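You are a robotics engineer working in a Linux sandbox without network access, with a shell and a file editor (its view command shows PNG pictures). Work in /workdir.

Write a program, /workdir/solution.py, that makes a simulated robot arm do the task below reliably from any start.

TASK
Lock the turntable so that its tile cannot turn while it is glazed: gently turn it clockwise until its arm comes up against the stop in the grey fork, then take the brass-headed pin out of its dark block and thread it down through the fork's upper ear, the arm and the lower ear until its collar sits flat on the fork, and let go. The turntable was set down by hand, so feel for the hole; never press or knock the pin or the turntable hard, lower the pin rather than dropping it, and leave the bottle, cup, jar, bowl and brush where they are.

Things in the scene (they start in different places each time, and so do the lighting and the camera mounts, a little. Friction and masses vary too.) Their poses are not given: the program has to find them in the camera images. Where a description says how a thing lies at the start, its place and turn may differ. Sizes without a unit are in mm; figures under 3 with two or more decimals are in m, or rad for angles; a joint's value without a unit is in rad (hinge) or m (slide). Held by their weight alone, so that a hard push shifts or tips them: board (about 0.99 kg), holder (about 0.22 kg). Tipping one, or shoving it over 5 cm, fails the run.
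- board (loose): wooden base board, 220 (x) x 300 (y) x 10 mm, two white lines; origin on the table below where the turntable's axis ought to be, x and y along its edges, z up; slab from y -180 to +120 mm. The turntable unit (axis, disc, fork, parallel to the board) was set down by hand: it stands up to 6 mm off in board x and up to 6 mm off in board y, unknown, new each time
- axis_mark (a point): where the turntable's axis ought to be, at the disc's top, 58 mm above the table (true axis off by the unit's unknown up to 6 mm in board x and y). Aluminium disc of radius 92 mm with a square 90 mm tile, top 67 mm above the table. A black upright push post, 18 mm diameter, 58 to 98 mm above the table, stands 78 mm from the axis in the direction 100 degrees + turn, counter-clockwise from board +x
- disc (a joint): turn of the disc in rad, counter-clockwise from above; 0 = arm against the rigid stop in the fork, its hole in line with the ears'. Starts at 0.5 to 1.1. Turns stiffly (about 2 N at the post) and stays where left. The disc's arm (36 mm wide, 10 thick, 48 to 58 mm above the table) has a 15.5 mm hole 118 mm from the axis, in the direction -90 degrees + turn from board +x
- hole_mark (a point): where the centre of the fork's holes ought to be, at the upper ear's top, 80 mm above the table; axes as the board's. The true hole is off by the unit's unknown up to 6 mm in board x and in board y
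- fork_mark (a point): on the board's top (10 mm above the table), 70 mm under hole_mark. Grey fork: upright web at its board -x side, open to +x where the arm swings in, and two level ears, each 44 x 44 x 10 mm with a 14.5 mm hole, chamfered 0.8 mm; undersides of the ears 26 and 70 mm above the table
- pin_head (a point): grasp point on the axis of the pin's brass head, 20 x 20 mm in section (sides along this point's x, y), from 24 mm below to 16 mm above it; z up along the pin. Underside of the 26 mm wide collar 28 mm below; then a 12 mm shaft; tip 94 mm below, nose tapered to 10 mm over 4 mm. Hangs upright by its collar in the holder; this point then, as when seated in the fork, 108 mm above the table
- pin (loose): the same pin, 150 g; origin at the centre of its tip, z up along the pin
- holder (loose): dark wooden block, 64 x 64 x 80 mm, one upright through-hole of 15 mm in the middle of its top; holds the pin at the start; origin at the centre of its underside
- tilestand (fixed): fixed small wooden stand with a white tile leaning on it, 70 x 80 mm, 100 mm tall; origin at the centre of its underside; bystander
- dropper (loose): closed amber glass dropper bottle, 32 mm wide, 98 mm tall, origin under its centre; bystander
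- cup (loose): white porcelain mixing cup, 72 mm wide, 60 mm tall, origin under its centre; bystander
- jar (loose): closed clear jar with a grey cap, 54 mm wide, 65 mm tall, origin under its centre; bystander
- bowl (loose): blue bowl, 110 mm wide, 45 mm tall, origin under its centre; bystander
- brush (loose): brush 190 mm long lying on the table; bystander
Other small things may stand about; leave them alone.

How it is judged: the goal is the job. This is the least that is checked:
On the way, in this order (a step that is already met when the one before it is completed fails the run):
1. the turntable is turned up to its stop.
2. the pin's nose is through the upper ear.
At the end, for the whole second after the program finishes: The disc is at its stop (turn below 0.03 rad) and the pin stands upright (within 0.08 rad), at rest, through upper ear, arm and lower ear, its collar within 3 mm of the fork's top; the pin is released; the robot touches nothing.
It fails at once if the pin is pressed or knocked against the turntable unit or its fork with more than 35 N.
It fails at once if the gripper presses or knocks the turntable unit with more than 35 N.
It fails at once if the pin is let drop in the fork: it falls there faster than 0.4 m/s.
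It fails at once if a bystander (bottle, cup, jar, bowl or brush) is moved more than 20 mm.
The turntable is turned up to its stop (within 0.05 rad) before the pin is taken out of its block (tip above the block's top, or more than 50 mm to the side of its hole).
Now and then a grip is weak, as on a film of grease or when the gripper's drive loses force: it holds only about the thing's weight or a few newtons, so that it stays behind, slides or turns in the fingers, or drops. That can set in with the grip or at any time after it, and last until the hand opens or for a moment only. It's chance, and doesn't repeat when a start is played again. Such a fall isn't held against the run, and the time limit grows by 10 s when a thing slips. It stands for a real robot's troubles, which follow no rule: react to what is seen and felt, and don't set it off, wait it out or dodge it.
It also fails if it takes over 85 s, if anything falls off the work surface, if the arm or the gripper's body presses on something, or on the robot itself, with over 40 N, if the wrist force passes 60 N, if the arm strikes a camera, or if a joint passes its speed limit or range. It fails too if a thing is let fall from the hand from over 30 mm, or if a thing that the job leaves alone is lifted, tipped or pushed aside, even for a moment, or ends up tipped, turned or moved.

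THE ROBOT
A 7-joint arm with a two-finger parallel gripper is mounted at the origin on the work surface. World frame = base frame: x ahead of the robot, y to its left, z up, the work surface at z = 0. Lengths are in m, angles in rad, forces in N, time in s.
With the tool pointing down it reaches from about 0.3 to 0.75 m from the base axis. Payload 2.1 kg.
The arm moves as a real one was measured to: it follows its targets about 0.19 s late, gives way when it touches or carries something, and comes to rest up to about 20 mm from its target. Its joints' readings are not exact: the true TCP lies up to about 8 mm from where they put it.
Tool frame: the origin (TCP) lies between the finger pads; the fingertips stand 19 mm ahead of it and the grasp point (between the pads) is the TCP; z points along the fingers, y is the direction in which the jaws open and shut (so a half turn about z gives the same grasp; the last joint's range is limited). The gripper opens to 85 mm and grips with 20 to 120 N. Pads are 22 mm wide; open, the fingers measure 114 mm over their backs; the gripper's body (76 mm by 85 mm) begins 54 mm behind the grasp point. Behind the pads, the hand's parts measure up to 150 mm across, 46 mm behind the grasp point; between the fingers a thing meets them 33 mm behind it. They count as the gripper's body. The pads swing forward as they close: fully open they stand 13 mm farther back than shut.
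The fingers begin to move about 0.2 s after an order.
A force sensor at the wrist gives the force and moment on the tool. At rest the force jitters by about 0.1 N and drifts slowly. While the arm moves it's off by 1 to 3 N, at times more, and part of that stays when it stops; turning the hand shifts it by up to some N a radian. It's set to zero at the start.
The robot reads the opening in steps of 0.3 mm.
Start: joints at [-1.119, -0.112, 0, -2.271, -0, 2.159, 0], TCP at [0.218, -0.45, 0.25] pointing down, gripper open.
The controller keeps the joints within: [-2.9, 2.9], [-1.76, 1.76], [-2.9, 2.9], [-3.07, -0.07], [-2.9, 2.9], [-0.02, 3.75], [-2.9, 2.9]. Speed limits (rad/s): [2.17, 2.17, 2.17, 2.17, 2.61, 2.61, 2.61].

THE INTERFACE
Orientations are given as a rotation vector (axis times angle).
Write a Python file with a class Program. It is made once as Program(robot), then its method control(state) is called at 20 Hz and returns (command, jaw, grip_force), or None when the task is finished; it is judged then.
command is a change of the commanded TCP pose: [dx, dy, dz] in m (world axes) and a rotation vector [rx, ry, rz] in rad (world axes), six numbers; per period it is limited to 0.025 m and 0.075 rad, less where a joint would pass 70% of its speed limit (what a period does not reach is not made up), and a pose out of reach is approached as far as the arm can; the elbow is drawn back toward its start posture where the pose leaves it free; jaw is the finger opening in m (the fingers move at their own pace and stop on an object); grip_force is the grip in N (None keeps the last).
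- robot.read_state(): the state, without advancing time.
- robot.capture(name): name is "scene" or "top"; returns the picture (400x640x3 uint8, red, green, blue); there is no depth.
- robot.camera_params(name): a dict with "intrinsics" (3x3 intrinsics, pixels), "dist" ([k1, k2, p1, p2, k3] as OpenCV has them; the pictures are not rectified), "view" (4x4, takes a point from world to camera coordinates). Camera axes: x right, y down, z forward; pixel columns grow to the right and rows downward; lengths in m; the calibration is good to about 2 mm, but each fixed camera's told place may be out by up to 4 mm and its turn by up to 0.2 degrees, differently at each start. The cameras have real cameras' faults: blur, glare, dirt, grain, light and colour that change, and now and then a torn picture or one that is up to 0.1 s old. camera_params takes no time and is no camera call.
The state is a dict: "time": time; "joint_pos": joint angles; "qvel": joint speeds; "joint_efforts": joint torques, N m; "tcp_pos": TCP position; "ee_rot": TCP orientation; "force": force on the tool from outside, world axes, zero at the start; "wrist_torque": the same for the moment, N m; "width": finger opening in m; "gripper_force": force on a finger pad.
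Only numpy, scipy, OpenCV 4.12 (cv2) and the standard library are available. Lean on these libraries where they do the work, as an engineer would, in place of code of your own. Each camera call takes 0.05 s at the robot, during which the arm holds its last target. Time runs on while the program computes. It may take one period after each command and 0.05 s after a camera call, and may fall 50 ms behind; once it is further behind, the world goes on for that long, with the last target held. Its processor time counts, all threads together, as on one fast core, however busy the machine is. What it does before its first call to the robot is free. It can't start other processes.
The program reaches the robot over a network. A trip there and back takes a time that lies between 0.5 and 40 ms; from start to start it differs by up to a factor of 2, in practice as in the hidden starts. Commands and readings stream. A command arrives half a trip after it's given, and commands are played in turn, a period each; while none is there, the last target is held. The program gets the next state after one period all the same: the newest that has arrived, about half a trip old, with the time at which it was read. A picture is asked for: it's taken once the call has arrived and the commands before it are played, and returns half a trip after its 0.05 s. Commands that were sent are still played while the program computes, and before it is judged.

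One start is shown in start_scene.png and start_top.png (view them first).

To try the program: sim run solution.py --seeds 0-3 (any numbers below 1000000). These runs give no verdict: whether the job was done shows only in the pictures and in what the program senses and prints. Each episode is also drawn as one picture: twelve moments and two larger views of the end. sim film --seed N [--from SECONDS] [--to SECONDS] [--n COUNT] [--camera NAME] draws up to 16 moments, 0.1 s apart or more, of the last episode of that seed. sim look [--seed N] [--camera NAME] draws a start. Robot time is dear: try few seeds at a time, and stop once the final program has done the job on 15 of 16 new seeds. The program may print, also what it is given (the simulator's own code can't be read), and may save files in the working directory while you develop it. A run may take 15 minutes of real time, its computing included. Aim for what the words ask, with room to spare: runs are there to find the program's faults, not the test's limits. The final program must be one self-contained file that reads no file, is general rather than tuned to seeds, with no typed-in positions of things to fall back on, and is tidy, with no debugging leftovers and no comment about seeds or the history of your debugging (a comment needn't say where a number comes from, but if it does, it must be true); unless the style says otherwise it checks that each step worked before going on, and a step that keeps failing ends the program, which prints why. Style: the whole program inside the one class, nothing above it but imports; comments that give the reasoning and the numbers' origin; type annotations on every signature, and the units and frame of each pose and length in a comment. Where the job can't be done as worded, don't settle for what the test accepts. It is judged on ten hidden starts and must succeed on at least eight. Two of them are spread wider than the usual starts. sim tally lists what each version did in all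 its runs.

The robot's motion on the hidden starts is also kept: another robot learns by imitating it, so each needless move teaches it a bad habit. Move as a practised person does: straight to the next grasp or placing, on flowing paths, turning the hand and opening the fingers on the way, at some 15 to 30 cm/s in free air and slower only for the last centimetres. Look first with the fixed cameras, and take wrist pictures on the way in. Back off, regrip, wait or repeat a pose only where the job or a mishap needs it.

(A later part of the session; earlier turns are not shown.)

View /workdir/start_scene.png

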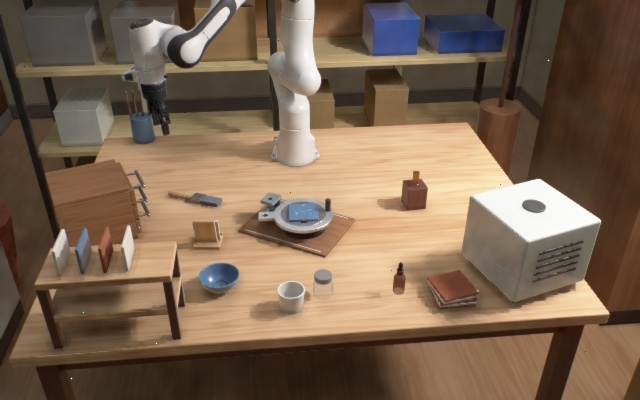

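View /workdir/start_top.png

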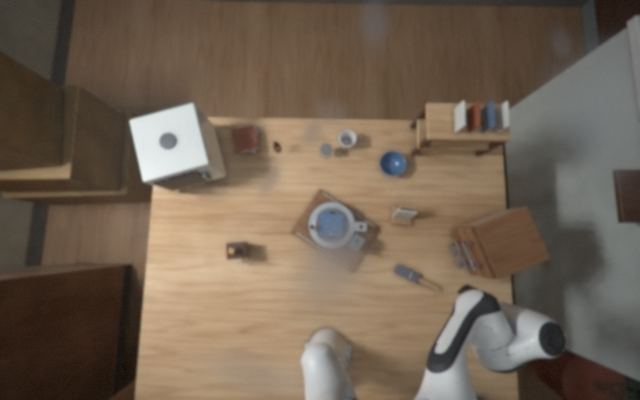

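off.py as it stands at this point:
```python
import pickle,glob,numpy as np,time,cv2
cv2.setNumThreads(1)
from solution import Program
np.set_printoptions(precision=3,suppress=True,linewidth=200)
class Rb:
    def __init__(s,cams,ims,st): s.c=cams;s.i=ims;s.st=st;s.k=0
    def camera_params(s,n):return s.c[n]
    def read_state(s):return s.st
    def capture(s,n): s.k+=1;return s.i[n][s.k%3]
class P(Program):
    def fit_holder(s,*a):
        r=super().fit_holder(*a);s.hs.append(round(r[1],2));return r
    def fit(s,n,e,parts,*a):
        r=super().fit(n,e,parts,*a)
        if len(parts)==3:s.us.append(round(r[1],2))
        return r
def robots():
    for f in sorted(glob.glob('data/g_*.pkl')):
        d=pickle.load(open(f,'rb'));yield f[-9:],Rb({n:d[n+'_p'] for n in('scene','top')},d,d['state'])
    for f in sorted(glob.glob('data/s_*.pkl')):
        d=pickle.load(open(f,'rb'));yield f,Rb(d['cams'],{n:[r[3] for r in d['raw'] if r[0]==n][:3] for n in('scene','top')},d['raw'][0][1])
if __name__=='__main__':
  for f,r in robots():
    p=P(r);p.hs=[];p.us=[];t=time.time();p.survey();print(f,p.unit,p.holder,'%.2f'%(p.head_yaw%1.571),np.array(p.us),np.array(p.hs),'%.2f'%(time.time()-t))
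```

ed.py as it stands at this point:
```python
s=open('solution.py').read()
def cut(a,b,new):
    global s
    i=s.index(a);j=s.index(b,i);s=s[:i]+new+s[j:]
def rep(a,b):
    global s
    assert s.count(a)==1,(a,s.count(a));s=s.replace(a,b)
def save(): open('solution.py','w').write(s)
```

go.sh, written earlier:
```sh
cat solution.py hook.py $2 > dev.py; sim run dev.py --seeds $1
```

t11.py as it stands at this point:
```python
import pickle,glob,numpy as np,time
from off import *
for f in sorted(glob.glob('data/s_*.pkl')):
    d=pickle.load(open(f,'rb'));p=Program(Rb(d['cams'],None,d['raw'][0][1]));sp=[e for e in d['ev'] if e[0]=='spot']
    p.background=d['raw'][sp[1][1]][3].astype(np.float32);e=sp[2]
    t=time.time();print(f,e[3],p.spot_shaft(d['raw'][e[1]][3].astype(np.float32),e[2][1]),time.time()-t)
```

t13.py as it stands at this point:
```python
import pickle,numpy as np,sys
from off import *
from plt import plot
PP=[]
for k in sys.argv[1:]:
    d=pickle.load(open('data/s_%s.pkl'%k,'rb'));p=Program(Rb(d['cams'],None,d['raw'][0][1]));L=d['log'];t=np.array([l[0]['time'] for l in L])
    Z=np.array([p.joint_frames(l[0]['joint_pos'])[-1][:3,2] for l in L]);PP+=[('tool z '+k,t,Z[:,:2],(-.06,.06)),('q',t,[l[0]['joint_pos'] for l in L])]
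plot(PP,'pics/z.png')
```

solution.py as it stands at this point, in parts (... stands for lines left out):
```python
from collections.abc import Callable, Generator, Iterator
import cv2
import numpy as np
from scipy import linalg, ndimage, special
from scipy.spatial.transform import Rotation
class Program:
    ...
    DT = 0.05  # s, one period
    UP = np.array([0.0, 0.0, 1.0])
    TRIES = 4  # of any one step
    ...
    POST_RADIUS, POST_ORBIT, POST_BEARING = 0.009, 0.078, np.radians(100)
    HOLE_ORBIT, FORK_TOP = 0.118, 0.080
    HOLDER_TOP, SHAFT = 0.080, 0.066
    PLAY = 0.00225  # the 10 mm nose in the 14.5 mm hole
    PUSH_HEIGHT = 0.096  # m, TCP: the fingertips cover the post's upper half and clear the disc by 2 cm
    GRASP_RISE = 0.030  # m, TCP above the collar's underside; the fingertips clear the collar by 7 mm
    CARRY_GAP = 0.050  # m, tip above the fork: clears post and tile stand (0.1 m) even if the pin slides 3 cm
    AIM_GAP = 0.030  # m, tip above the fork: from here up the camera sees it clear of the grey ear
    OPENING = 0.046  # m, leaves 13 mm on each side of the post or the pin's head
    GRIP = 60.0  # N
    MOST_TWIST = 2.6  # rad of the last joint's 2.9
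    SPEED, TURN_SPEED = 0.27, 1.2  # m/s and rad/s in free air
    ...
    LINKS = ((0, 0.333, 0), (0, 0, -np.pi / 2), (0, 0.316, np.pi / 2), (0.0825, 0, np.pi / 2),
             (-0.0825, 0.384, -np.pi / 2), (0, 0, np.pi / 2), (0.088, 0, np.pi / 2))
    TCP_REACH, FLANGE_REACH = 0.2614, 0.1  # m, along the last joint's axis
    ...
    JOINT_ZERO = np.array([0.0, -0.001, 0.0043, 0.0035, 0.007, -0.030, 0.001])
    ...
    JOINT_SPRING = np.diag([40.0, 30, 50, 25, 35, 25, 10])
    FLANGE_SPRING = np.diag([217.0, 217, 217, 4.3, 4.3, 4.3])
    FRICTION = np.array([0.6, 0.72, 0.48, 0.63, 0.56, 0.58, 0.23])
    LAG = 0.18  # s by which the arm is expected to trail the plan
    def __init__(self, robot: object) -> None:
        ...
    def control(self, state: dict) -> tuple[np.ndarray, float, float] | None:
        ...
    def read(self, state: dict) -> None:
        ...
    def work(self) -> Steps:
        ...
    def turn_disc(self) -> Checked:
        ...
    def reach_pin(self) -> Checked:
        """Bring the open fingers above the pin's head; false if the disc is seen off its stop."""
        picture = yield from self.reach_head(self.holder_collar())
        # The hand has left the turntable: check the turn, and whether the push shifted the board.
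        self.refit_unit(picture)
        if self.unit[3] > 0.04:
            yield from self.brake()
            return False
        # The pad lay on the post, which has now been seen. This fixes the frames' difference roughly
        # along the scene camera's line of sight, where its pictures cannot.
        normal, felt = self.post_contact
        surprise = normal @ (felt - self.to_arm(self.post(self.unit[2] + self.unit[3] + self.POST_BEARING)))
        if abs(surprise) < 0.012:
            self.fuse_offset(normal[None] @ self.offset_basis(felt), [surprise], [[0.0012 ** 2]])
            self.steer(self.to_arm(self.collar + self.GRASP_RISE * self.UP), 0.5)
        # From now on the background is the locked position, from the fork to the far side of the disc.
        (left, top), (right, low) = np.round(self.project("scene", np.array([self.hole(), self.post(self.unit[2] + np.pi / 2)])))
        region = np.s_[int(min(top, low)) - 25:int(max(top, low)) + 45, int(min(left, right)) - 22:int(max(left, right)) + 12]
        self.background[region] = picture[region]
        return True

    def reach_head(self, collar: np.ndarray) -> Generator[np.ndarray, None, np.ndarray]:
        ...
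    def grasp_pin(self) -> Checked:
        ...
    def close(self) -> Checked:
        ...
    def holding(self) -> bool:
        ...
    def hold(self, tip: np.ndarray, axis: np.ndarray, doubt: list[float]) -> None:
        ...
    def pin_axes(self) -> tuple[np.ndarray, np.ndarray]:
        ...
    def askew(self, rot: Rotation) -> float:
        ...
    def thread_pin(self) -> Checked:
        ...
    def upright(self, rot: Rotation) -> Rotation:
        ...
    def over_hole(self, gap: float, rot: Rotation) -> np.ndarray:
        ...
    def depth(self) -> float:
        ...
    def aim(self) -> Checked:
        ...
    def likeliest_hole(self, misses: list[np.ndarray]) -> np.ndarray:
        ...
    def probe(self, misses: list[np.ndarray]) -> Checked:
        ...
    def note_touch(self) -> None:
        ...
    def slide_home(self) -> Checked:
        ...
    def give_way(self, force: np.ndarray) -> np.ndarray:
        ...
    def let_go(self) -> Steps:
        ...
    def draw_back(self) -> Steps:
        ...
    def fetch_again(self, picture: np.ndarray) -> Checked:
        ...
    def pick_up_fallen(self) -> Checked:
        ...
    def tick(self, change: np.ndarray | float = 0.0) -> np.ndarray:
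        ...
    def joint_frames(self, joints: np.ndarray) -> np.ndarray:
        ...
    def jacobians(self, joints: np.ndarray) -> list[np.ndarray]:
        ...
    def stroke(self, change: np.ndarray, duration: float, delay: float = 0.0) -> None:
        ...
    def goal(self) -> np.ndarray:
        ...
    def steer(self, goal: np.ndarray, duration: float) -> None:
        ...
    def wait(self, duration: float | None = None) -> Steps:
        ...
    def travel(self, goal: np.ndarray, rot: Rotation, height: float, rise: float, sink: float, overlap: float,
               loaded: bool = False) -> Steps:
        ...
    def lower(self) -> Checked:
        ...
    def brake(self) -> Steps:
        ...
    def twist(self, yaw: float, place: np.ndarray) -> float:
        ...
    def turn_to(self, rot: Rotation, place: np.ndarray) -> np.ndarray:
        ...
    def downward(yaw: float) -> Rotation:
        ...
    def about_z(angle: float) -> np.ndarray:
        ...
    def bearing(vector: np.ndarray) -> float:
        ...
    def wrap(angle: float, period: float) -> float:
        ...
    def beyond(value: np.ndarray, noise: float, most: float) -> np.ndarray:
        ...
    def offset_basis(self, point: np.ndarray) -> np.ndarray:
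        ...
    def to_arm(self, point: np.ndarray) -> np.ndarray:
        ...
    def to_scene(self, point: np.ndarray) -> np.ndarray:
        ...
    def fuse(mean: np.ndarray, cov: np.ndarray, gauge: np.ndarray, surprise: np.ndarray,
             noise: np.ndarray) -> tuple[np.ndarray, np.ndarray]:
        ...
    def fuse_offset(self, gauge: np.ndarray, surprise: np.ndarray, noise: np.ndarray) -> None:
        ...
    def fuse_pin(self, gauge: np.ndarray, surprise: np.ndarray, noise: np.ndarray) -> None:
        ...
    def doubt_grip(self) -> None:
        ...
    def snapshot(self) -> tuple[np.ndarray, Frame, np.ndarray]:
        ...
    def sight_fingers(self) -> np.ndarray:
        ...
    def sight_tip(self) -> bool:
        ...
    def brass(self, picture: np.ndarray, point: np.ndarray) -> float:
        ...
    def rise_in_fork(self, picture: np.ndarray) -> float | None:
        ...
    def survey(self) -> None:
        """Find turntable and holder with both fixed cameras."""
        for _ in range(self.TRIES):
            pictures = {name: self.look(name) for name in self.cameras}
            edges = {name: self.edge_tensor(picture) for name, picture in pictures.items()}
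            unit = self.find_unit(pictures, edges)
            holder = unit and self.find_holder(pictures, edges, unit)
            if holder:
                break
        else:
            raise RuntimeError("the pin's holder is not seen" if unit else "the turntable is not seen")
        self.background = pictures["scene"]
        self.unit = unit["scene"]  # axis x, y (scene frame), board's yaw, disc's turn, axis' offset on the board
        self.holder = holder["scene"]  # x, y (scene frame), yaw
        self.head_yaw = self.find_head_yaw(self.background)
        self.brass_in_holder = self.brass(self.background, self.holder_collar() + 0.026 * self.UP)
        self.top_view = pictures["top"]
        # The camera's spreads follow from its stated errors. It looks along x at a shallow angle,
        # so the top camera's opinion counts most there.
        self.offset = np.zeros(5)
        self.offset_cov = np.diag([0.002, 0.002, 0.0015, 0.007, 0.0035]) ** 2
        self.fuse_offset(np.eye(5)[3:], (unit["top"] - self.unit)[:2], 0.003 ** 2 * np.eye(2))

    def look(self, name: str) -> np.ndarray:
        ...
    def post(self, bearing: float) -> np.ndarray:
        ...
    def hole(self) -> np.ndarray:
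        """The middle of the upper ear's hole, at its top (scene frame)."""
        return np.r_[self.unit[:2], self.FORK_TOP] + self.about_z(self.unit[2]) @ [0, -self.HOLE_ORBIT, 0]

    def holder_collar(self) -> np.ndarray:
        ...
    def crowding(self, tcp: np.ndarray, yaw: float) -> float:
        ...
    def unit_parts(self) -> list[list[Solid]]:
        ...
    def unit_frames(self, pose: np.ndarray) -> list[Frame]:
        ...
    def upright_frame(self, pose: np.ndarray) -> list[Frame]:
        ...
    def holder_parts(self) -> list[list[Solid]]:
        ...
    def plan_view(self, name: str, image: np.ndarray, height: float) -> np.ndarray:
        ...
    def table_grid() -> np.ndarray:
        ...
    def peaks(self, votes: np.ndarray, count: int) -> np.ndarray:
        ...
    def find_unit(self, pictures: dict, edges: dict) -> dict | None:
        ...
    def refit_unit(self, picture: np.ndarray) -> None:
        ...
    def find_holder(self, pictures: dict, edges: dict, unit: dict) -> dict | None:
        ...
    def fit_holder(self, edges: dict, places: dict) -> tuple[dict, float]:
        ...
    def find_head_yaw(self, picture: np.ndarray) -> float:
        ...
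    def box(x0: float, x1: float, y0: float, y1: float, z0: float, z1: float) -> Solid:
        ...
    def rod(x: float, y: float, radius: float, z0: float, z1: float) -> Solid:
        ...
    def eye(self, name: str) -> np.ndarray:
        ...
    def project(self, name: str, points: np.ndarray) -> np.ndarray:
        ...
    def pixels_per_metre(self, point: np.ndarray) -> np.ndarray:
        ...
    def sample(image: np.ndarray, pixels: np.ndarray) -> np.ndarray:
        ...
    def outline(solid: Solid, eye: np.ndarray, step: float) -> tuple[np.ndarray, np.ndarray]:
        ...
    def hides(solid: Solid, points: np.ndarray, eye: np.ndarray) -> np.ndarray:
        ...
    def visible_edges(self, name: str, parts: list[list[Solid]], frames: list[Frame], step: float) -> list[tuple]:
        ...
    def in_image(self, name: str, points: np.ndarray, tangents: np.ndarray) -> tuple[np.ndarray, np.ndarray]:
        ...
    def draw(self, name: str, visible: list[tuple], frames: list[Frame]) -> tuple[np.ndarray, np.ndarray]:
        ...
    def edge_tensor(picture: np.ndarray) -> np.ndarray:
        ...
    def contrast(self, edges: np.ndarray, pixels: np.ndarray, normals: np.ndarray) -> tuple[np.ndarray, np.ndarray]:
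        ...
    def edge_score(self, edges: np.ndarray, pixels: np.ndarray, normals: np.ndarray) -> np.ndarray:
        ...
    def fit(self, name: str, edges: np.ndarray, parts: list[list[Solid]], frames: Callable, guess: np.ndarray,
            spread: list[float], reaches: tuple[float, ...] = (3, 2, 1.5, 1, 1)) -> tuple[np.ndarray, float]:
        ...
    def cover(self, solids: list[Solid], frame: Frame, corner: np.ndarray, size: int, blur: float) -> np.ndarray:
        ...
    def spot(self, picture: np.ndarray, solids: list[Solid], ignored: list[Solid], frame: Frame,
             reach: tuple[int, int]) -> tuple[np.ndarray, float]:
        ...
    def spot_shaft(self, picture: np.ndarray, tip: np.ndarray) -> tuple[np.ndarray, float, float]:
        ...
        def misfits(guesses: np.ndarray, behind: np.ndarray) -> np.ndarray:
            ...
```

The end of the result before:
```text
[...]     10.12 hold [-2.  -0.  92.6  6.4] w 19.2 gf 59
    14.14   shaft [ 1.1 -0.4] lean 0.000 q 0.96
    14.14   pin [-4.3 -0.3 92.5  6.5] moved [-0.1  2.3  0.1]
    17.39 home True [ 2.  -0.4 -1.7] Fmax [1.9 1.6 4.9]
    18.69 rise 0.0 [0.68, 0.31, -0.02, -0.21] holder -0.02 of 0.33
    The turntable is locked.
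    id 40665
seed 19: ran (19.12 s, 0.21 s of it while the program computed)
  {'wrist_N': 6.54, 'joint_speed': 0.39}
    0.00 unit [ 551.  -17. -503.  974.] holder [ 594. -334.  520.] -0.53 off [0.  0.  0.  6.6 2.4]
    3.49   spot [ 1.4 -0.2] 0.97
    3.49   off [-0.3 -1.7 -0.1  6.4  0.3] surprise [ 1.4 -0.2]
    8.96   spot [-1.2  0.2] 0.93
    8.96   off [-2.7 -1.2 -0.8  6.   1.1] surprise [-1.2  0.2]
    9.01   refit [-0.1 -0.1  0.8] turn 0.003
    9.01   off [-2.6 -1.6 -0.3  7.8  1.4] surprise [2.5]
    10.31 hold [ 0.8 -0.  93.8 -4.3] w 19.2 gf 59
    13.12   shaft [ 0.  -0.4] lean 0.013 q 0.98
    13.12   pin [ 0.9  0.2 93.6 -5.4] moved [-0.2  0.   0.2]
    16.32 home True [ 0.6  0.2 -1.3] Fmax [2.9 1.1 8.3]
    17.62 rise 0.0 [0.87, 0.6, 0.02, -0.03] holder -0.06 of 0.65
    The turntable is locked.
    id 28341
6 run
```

```bash
cd /workdir; cat > t14.py <<'E'
import pickle,glob,numpy as np,cv2,sys
from off import *
np.set_printoptions(precision=1)
T=[]
for f in sorted(glob.glob('data/s_*.pkl'))+sorted(glob.glob('data/old/s_*.pkl')):
    d=pickle.load(open(f,'rb'));p=Program(Rb(d['cams'],{n:[r[3] for r in d['raw'] if r[0]==n][:3] for n in('scene','top')},d['raw'][0][1]));p.survey()
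    sp=[e for e in d['ev'] if e[0]=='spot'];im1=d['raw'][sp[1][1]][3].astype(np.float32);h0=p.hole();u0=p.unit;p.refit_unit(im1);h=p.hole();o=[]
    for im in (p.background,im1):
        X,Y=np.meshgrid(np.arange(-20,20.1,.5),np.arange(-20,20.1,.5),indexing='ij');g=p.sample(im,p.project('scene',h+np.stack([X,Y,0*X],-1)*1e-3)).mean(2);c=np.zeros(2)
        for i in range(3):
            rr=np.hypot((X-c[0])/1.2,Y-c[1]);w=np.maximum(np.median(g[(rr>11)&(rr<15)])*.92-g,0)*(rr<11);c=np.array([(w*X).sum(),(w*Y).sum()])/w.sum()
        o.append(c)
    print(f,'start-refit',(h0-h)[:2]*1e3,'blob',*o)
    if 'old' in f: continue
    fr=p.unit_frames(p.unit);uv,_=p.draw('scene',p.visible_edges('scene',p.unit_parts(),fr,.004),fr);c=np.round(p.project('scene',h)).astype(int)-[20,22]
    a=cv2.resize(im1[c[1]:c[1]+56,c[0]:c[0]+100,::-1].astype('uint8'),None,fx=9,fy=9,interpolation=cv2.INTER_CUBIC)
    for q in (uv-c+.5)*9-.5: cv2.circle(a,tuple(np.round(q).astype(int)),1,(0,255,0),-1)
    cv2.putText(a,f,(0,14),0,.5,(0,255,0));T.append(a)
cv2.imwrite('pics/z.png',np.vstack([np.hstack(T[i:i+2]) for i in (0,2,4)]))
E
python3 t14.py
```

View /workdir/pics/z.png

```text
data/s_28341.pkl start-refit [0.  0.1] blob [-0.6  0.4] [-0.6  0.6]
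data/s_28514.pkl start-refit [ 1.8 -0.5] blob [3.3 2.1] [3.4 2.2]
data/s_33076.pkl start-refit [0.1 0.2] blob [-1.   0.4] [-1.8 -0.1]
data/s_40665.pkl start-refit [ 0.3 -0.1] blob [2.4 1.3] [2.4 1.3]
data/s_49418.pkl start-refit [ 0.  -0.2] blob [0.5 0.5] [0.3 0.4]
data/s_9560.pkl start-refit [0.5 0.3] blob [1.4 3.2] [1.5 3.1]
data/old/s_12544.pkl start-refit [ 0.9 -0.5] blob [0.7 0.7] [0.9 1.1]
data/old/s_20585.pkl start-refit [0.2 0.8] blob [-0.2  1.4] [0.2 1.7]
data/old/s_21148.pkl start-refit [0.1 0.1] blob [0.7 1. ] [0.5 1.2]
data/old/s_21623.pkl start-refit [0.2 0.5] blob [-0.3  1. ] [-0.3  1.4]
data/old/s_28514.pkl start-refit [ 1.8 -0.5] blob [3.2 2.1] [3.3 2.1]
data/old/s_33076.pkl start-refit [ 0.4 -0.2] blob [-0.7 -0. ] [-1.8 -0.5]
data/old/s_39490.pkl start-refit [ 0.6 -0.1] blob [0.1 0.4] [0.2 0.5]
data/old/s_40367.pkl start-refit [ 0.  -0.3] blob [0.2 1.1] [0.2 1.1]
data/old/s_45706.pkl start-refit [0.8 0.3] blob [0.4 1.2] [-0.5  0.6]
data/old/s_46924.pkl start-refit [-0.5  1. ] blob [0.9 0.8] [1.1 1.2]
data/old/s_47216.pkl start-refit [ 0.7 -0.1] blob [0.7 0.9] [0.8 0.9]
data/old/s_50857.pkl start-refit [ 0.1 -0.2] blob [0.3 0.7] [0.3 0.7]
data/old/s_53434.pkl start-refit [0.5 0.6] blob [2.6 2.7] [2.5 2.8]
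data/old/s_56161.pkl start-refit [0.1 0.3] blob [-0.2  0.9] [-0.5  0.9]
data/old/s_61727.pkl start-refit [ 0.4 -0.5] blob [1.4 1.6] [1.1 2. ]
data/old/s_9560.pkl start-refit [0.3 0.3] blob [1.2 3.3] [1.3 3.1]
```

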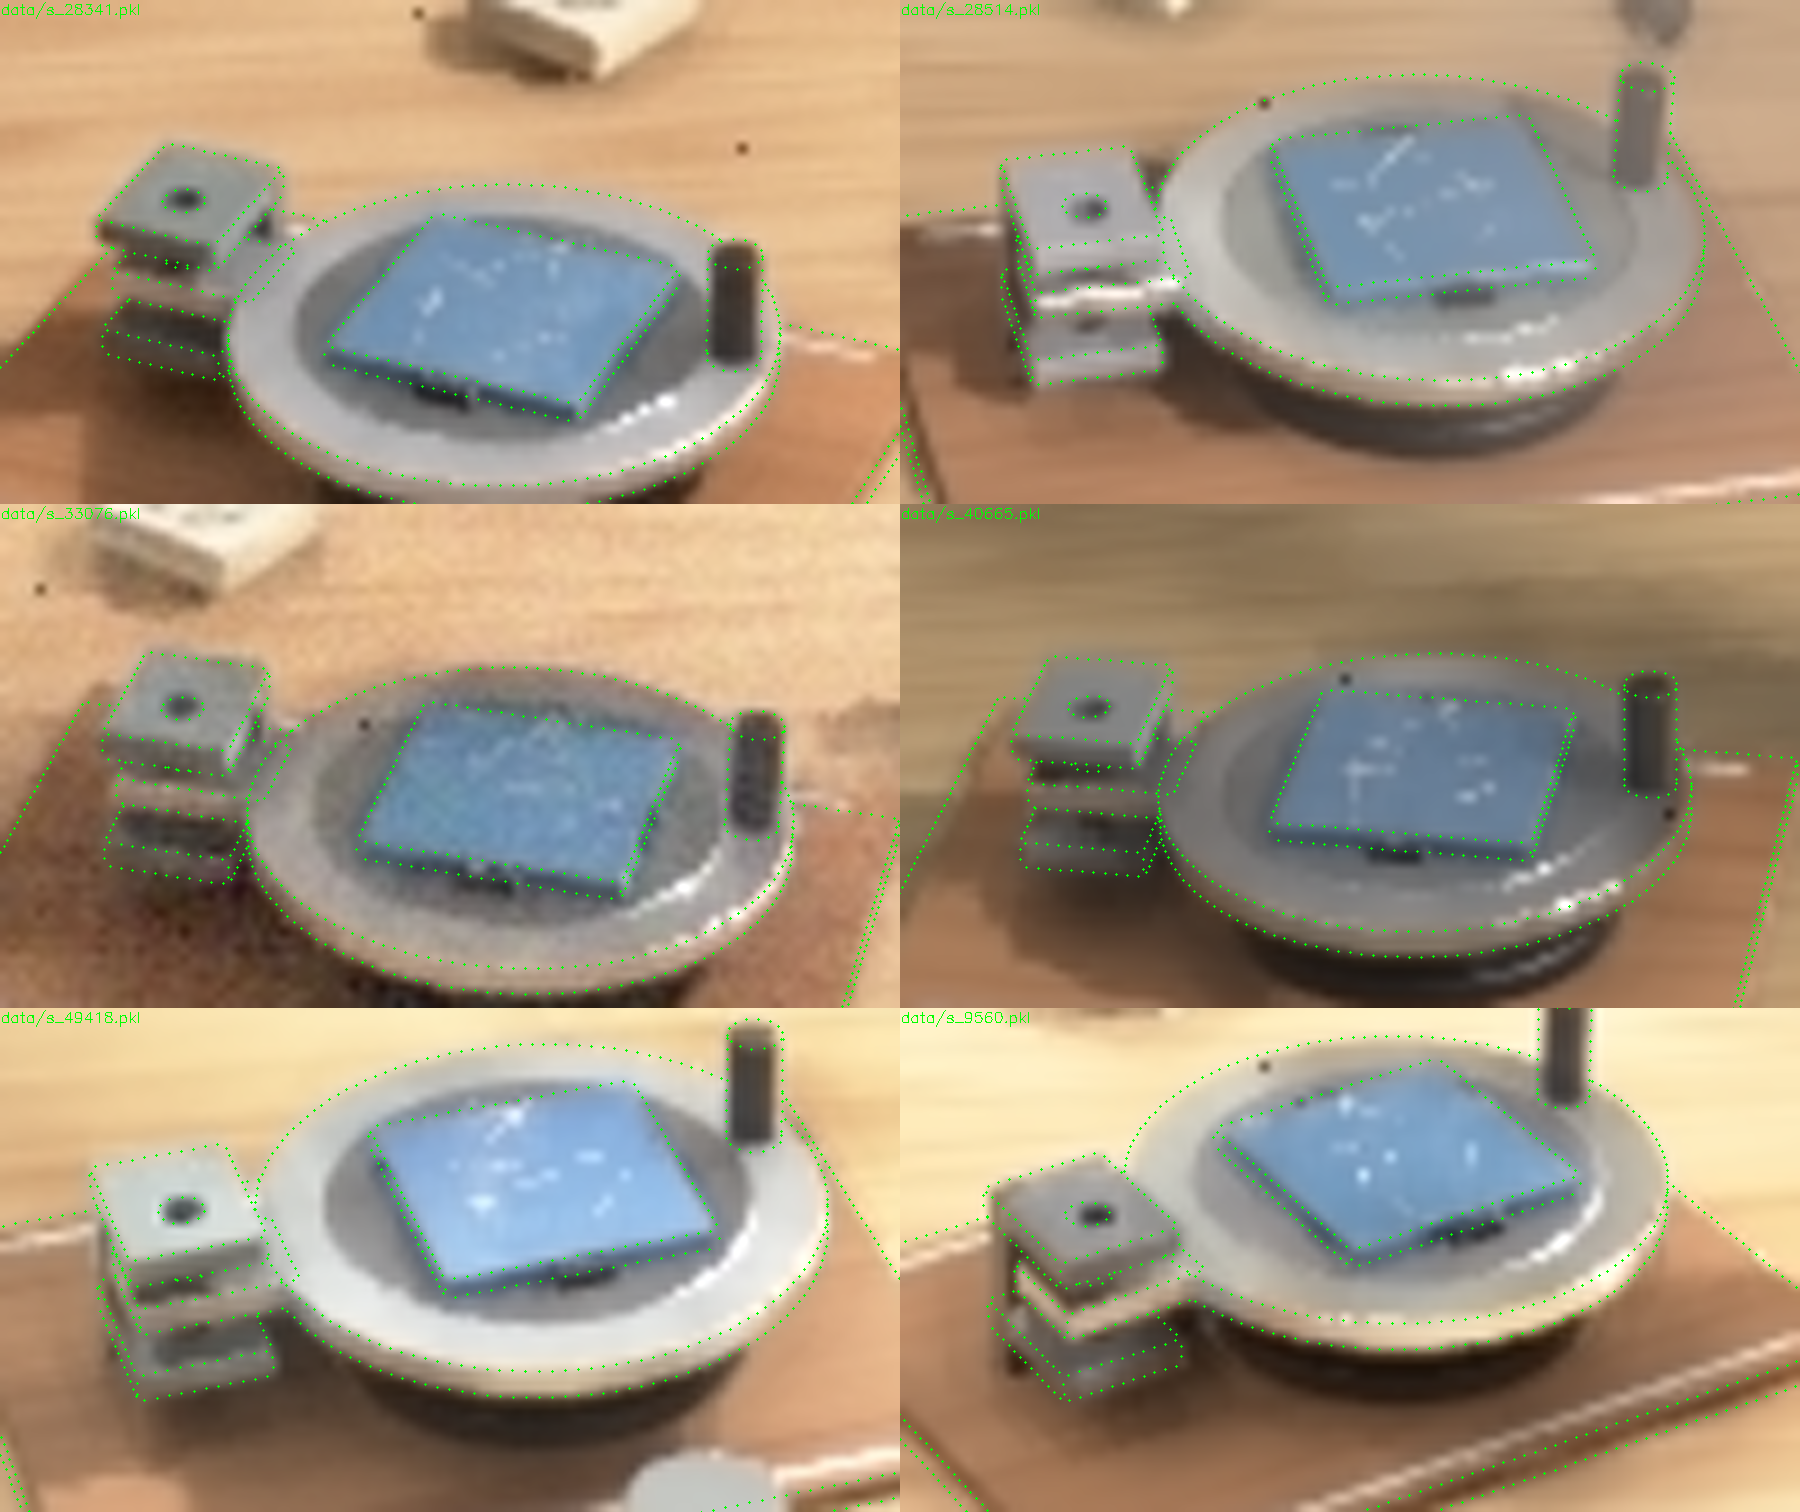

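```bash
cd /workdir; python3 - <<'E'
from ed import *
rep('''        return np.r_[self.unit[:2], self.FORK_TOP] + self.about_z(self.unit[2]) @ [0, -self.HOLE_ORBIT, 0]
''','''        return np.r_[self.unit[:2], self.FORK_TOP] + self.about_z(self.unit[2]) @ [0, -self.HOLE_ORBIT, 0] + self.hole_shift

    def centre_hole(self, picture: np.ndarray) -> None:
        """Shift the hole's estimate toward the dark spot that it makes on the ear.

        That helps along x, where a pixel is 5 mm. Sideways the light falls unevenly into the hole, and
        the outline is the better guide.
        """
        x, y = np.meshgrid(*[np.linspace(-0.02, 0.02, 41)] * 2)
        light = self.sample(picture, self.project("scene", self.hole() + np.stack([x, y, np.zeros_like(x)], axis=-1))).mean(axis=2)
        spot = np.zeros(2)
        for _ in range(3):
            radius = np.hypot((x - spot[0]) / 1.2, y - spot[1])
            dark = np.maximum(0.92 * np.median(light[(radius > 0.011) & (radius < 0.015)]) - light, 1e-3) * (radius < 0.011)
            spot = np.clip([np.average(x, weights=dark), np.average(y, weights=dark)], -0.005, 0.005)
        self.hole_shift = self.hole_shift + [0.7 * spot[0], 0, 0]
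''')
rep("        self.holder = holder[\"scene\"]  #","        self.hole_shift = np.zeros(3)\n        self.holder = holder[\"scene\"]  #")
rep("        # The pad lay on the post, which","        self.centre_hole(picture)\n        # The pad lay on the post, which")
save()
E
(echo "DROP_AT=2.1"; cat drop.py) > d1.py; bash go.sh 1,2,3,9 d1.py | grep -v " off \|spot"; cat > t15.py <<'E'
import pickle,glob,numpy as np,cv2,sys
T=[]
for k in sys.argv[1:]:
    d=pickle.load(open('data/s_%s.pkl'%k,'rb'));a,b=[np.median([r[3] for r in d['raw'] if r[0]==n][-3:],0) for n in('scene','top')]
    T.append(cv2.resize(np.hstack([a[160:290,150:460],b[140:270,210:450]*200/np.percentile(b,97)]).clip(0,255).astype('uint8')[...,::-1],None,fx=3.4,fy=3.4,interpolation=cv2.INTER_CUBIC))
cv2.imwrite('pics/z.png',np.vstack(T))
E
python3 t15.py 53434 21148 45706 50857
```

View /workdir/pics/z.png

```text
seed 1: ran (19.99 s, 0.29 s of it while the program computed)
  {'wrist_N': 6.6, 'joint_speed': 0.43}
    8.87   refit [-0.5 -0.5 -0.2] turn -0.016
    10.17 hold [-1.4  0.  94.9  3.1] w 20.0 gf 60
    12.57 GRIP DIP 0.0 0.023659999999999997
    14.37 rise None [-0.02, -0.07, -0.09, -0.0] holder -0.03 of 0.25
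    14.37   refit [-0.1 -0.2  1.1] turn -0.021
    14.37 rise None [-0.02, -0.07, -0.09, -0.0] holder -0.03 of 0.25
    Giving up: the pin is lost.
    id 53434
seed 2: ran (19.37 s, 0.23 s of it while the program computed)
  {'wrist_N': 8.15, 'joint_speed': 0.37}
    8.86   refit [-0.5 -0.1  2.9] turn -0.002
    10.16 hold [ 1.1 -0.  94.  -6.8] w 19.2 gf 59
    12.56 GRIP DIP 0.0 0.022879999999999998
    14.21 rise None [0.01, 0.0, 0.0, 0.0] holder 0.05 of 0.55
    14.21   refit [-0.2 -0.3  0.2] turn -0.011
    14.21 rise None [0.0, 0.0, 0.0, 0.0] holder 0.05 of 0.55
    Giving up: the pin is lost.
    id 21148
seed 3: ran (19.65 s, 0.33 s of it while the program computed)
  {'wrist_N': 6.33, 'joint_speed': 0.37}
       crowd 0.17
       crowd 0.17
    8.59   refit [-0.2 -0.4 -4.4] turn 0.001
    9.89 hold [-1.6  0.  93.9  3.3] w 19.2 gf 59
    12.29 GRIP DIP 0.0 0.022879999999999998
    14.24 rise None [-0.06, 0.02, -0.01, -0.0] holder -0.01 of 0.96
    14.24   refit [-0.2 -0.1  2.2] turn 0.007
    14.24 rise None [-0.06, 0.02, -0.01, -0.0] holder -0.01 of 0.96
    Giving up: the pin is lost.
    id 45706
seed 9: ran (19.06 s, 0.32 s of it while the program computed)
  {'wrist_N': 7.46, 'joint_speed': 0.37}
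    8.34   refit [-0.6  0.2  4.1] turn -0.017
    9.64 hold [-1.6 -0.  94.6  2.4] w 19.8 gf 57
    12.04 GRIP DIP 0.0 0.023399999999999997
    13.79 rise None [0.09, -0.0, -0.0, 0.0] holder -0.00 of 0.68
    13.79   refit [-0.3 -0.1 -4.7] turn -0.012
    13.79 rise None [0.09, -0.0, -0.0, 0.01] holder -0.00 of 0.68
    Giving up: the pin is lost.
    id 50857
4 run
```

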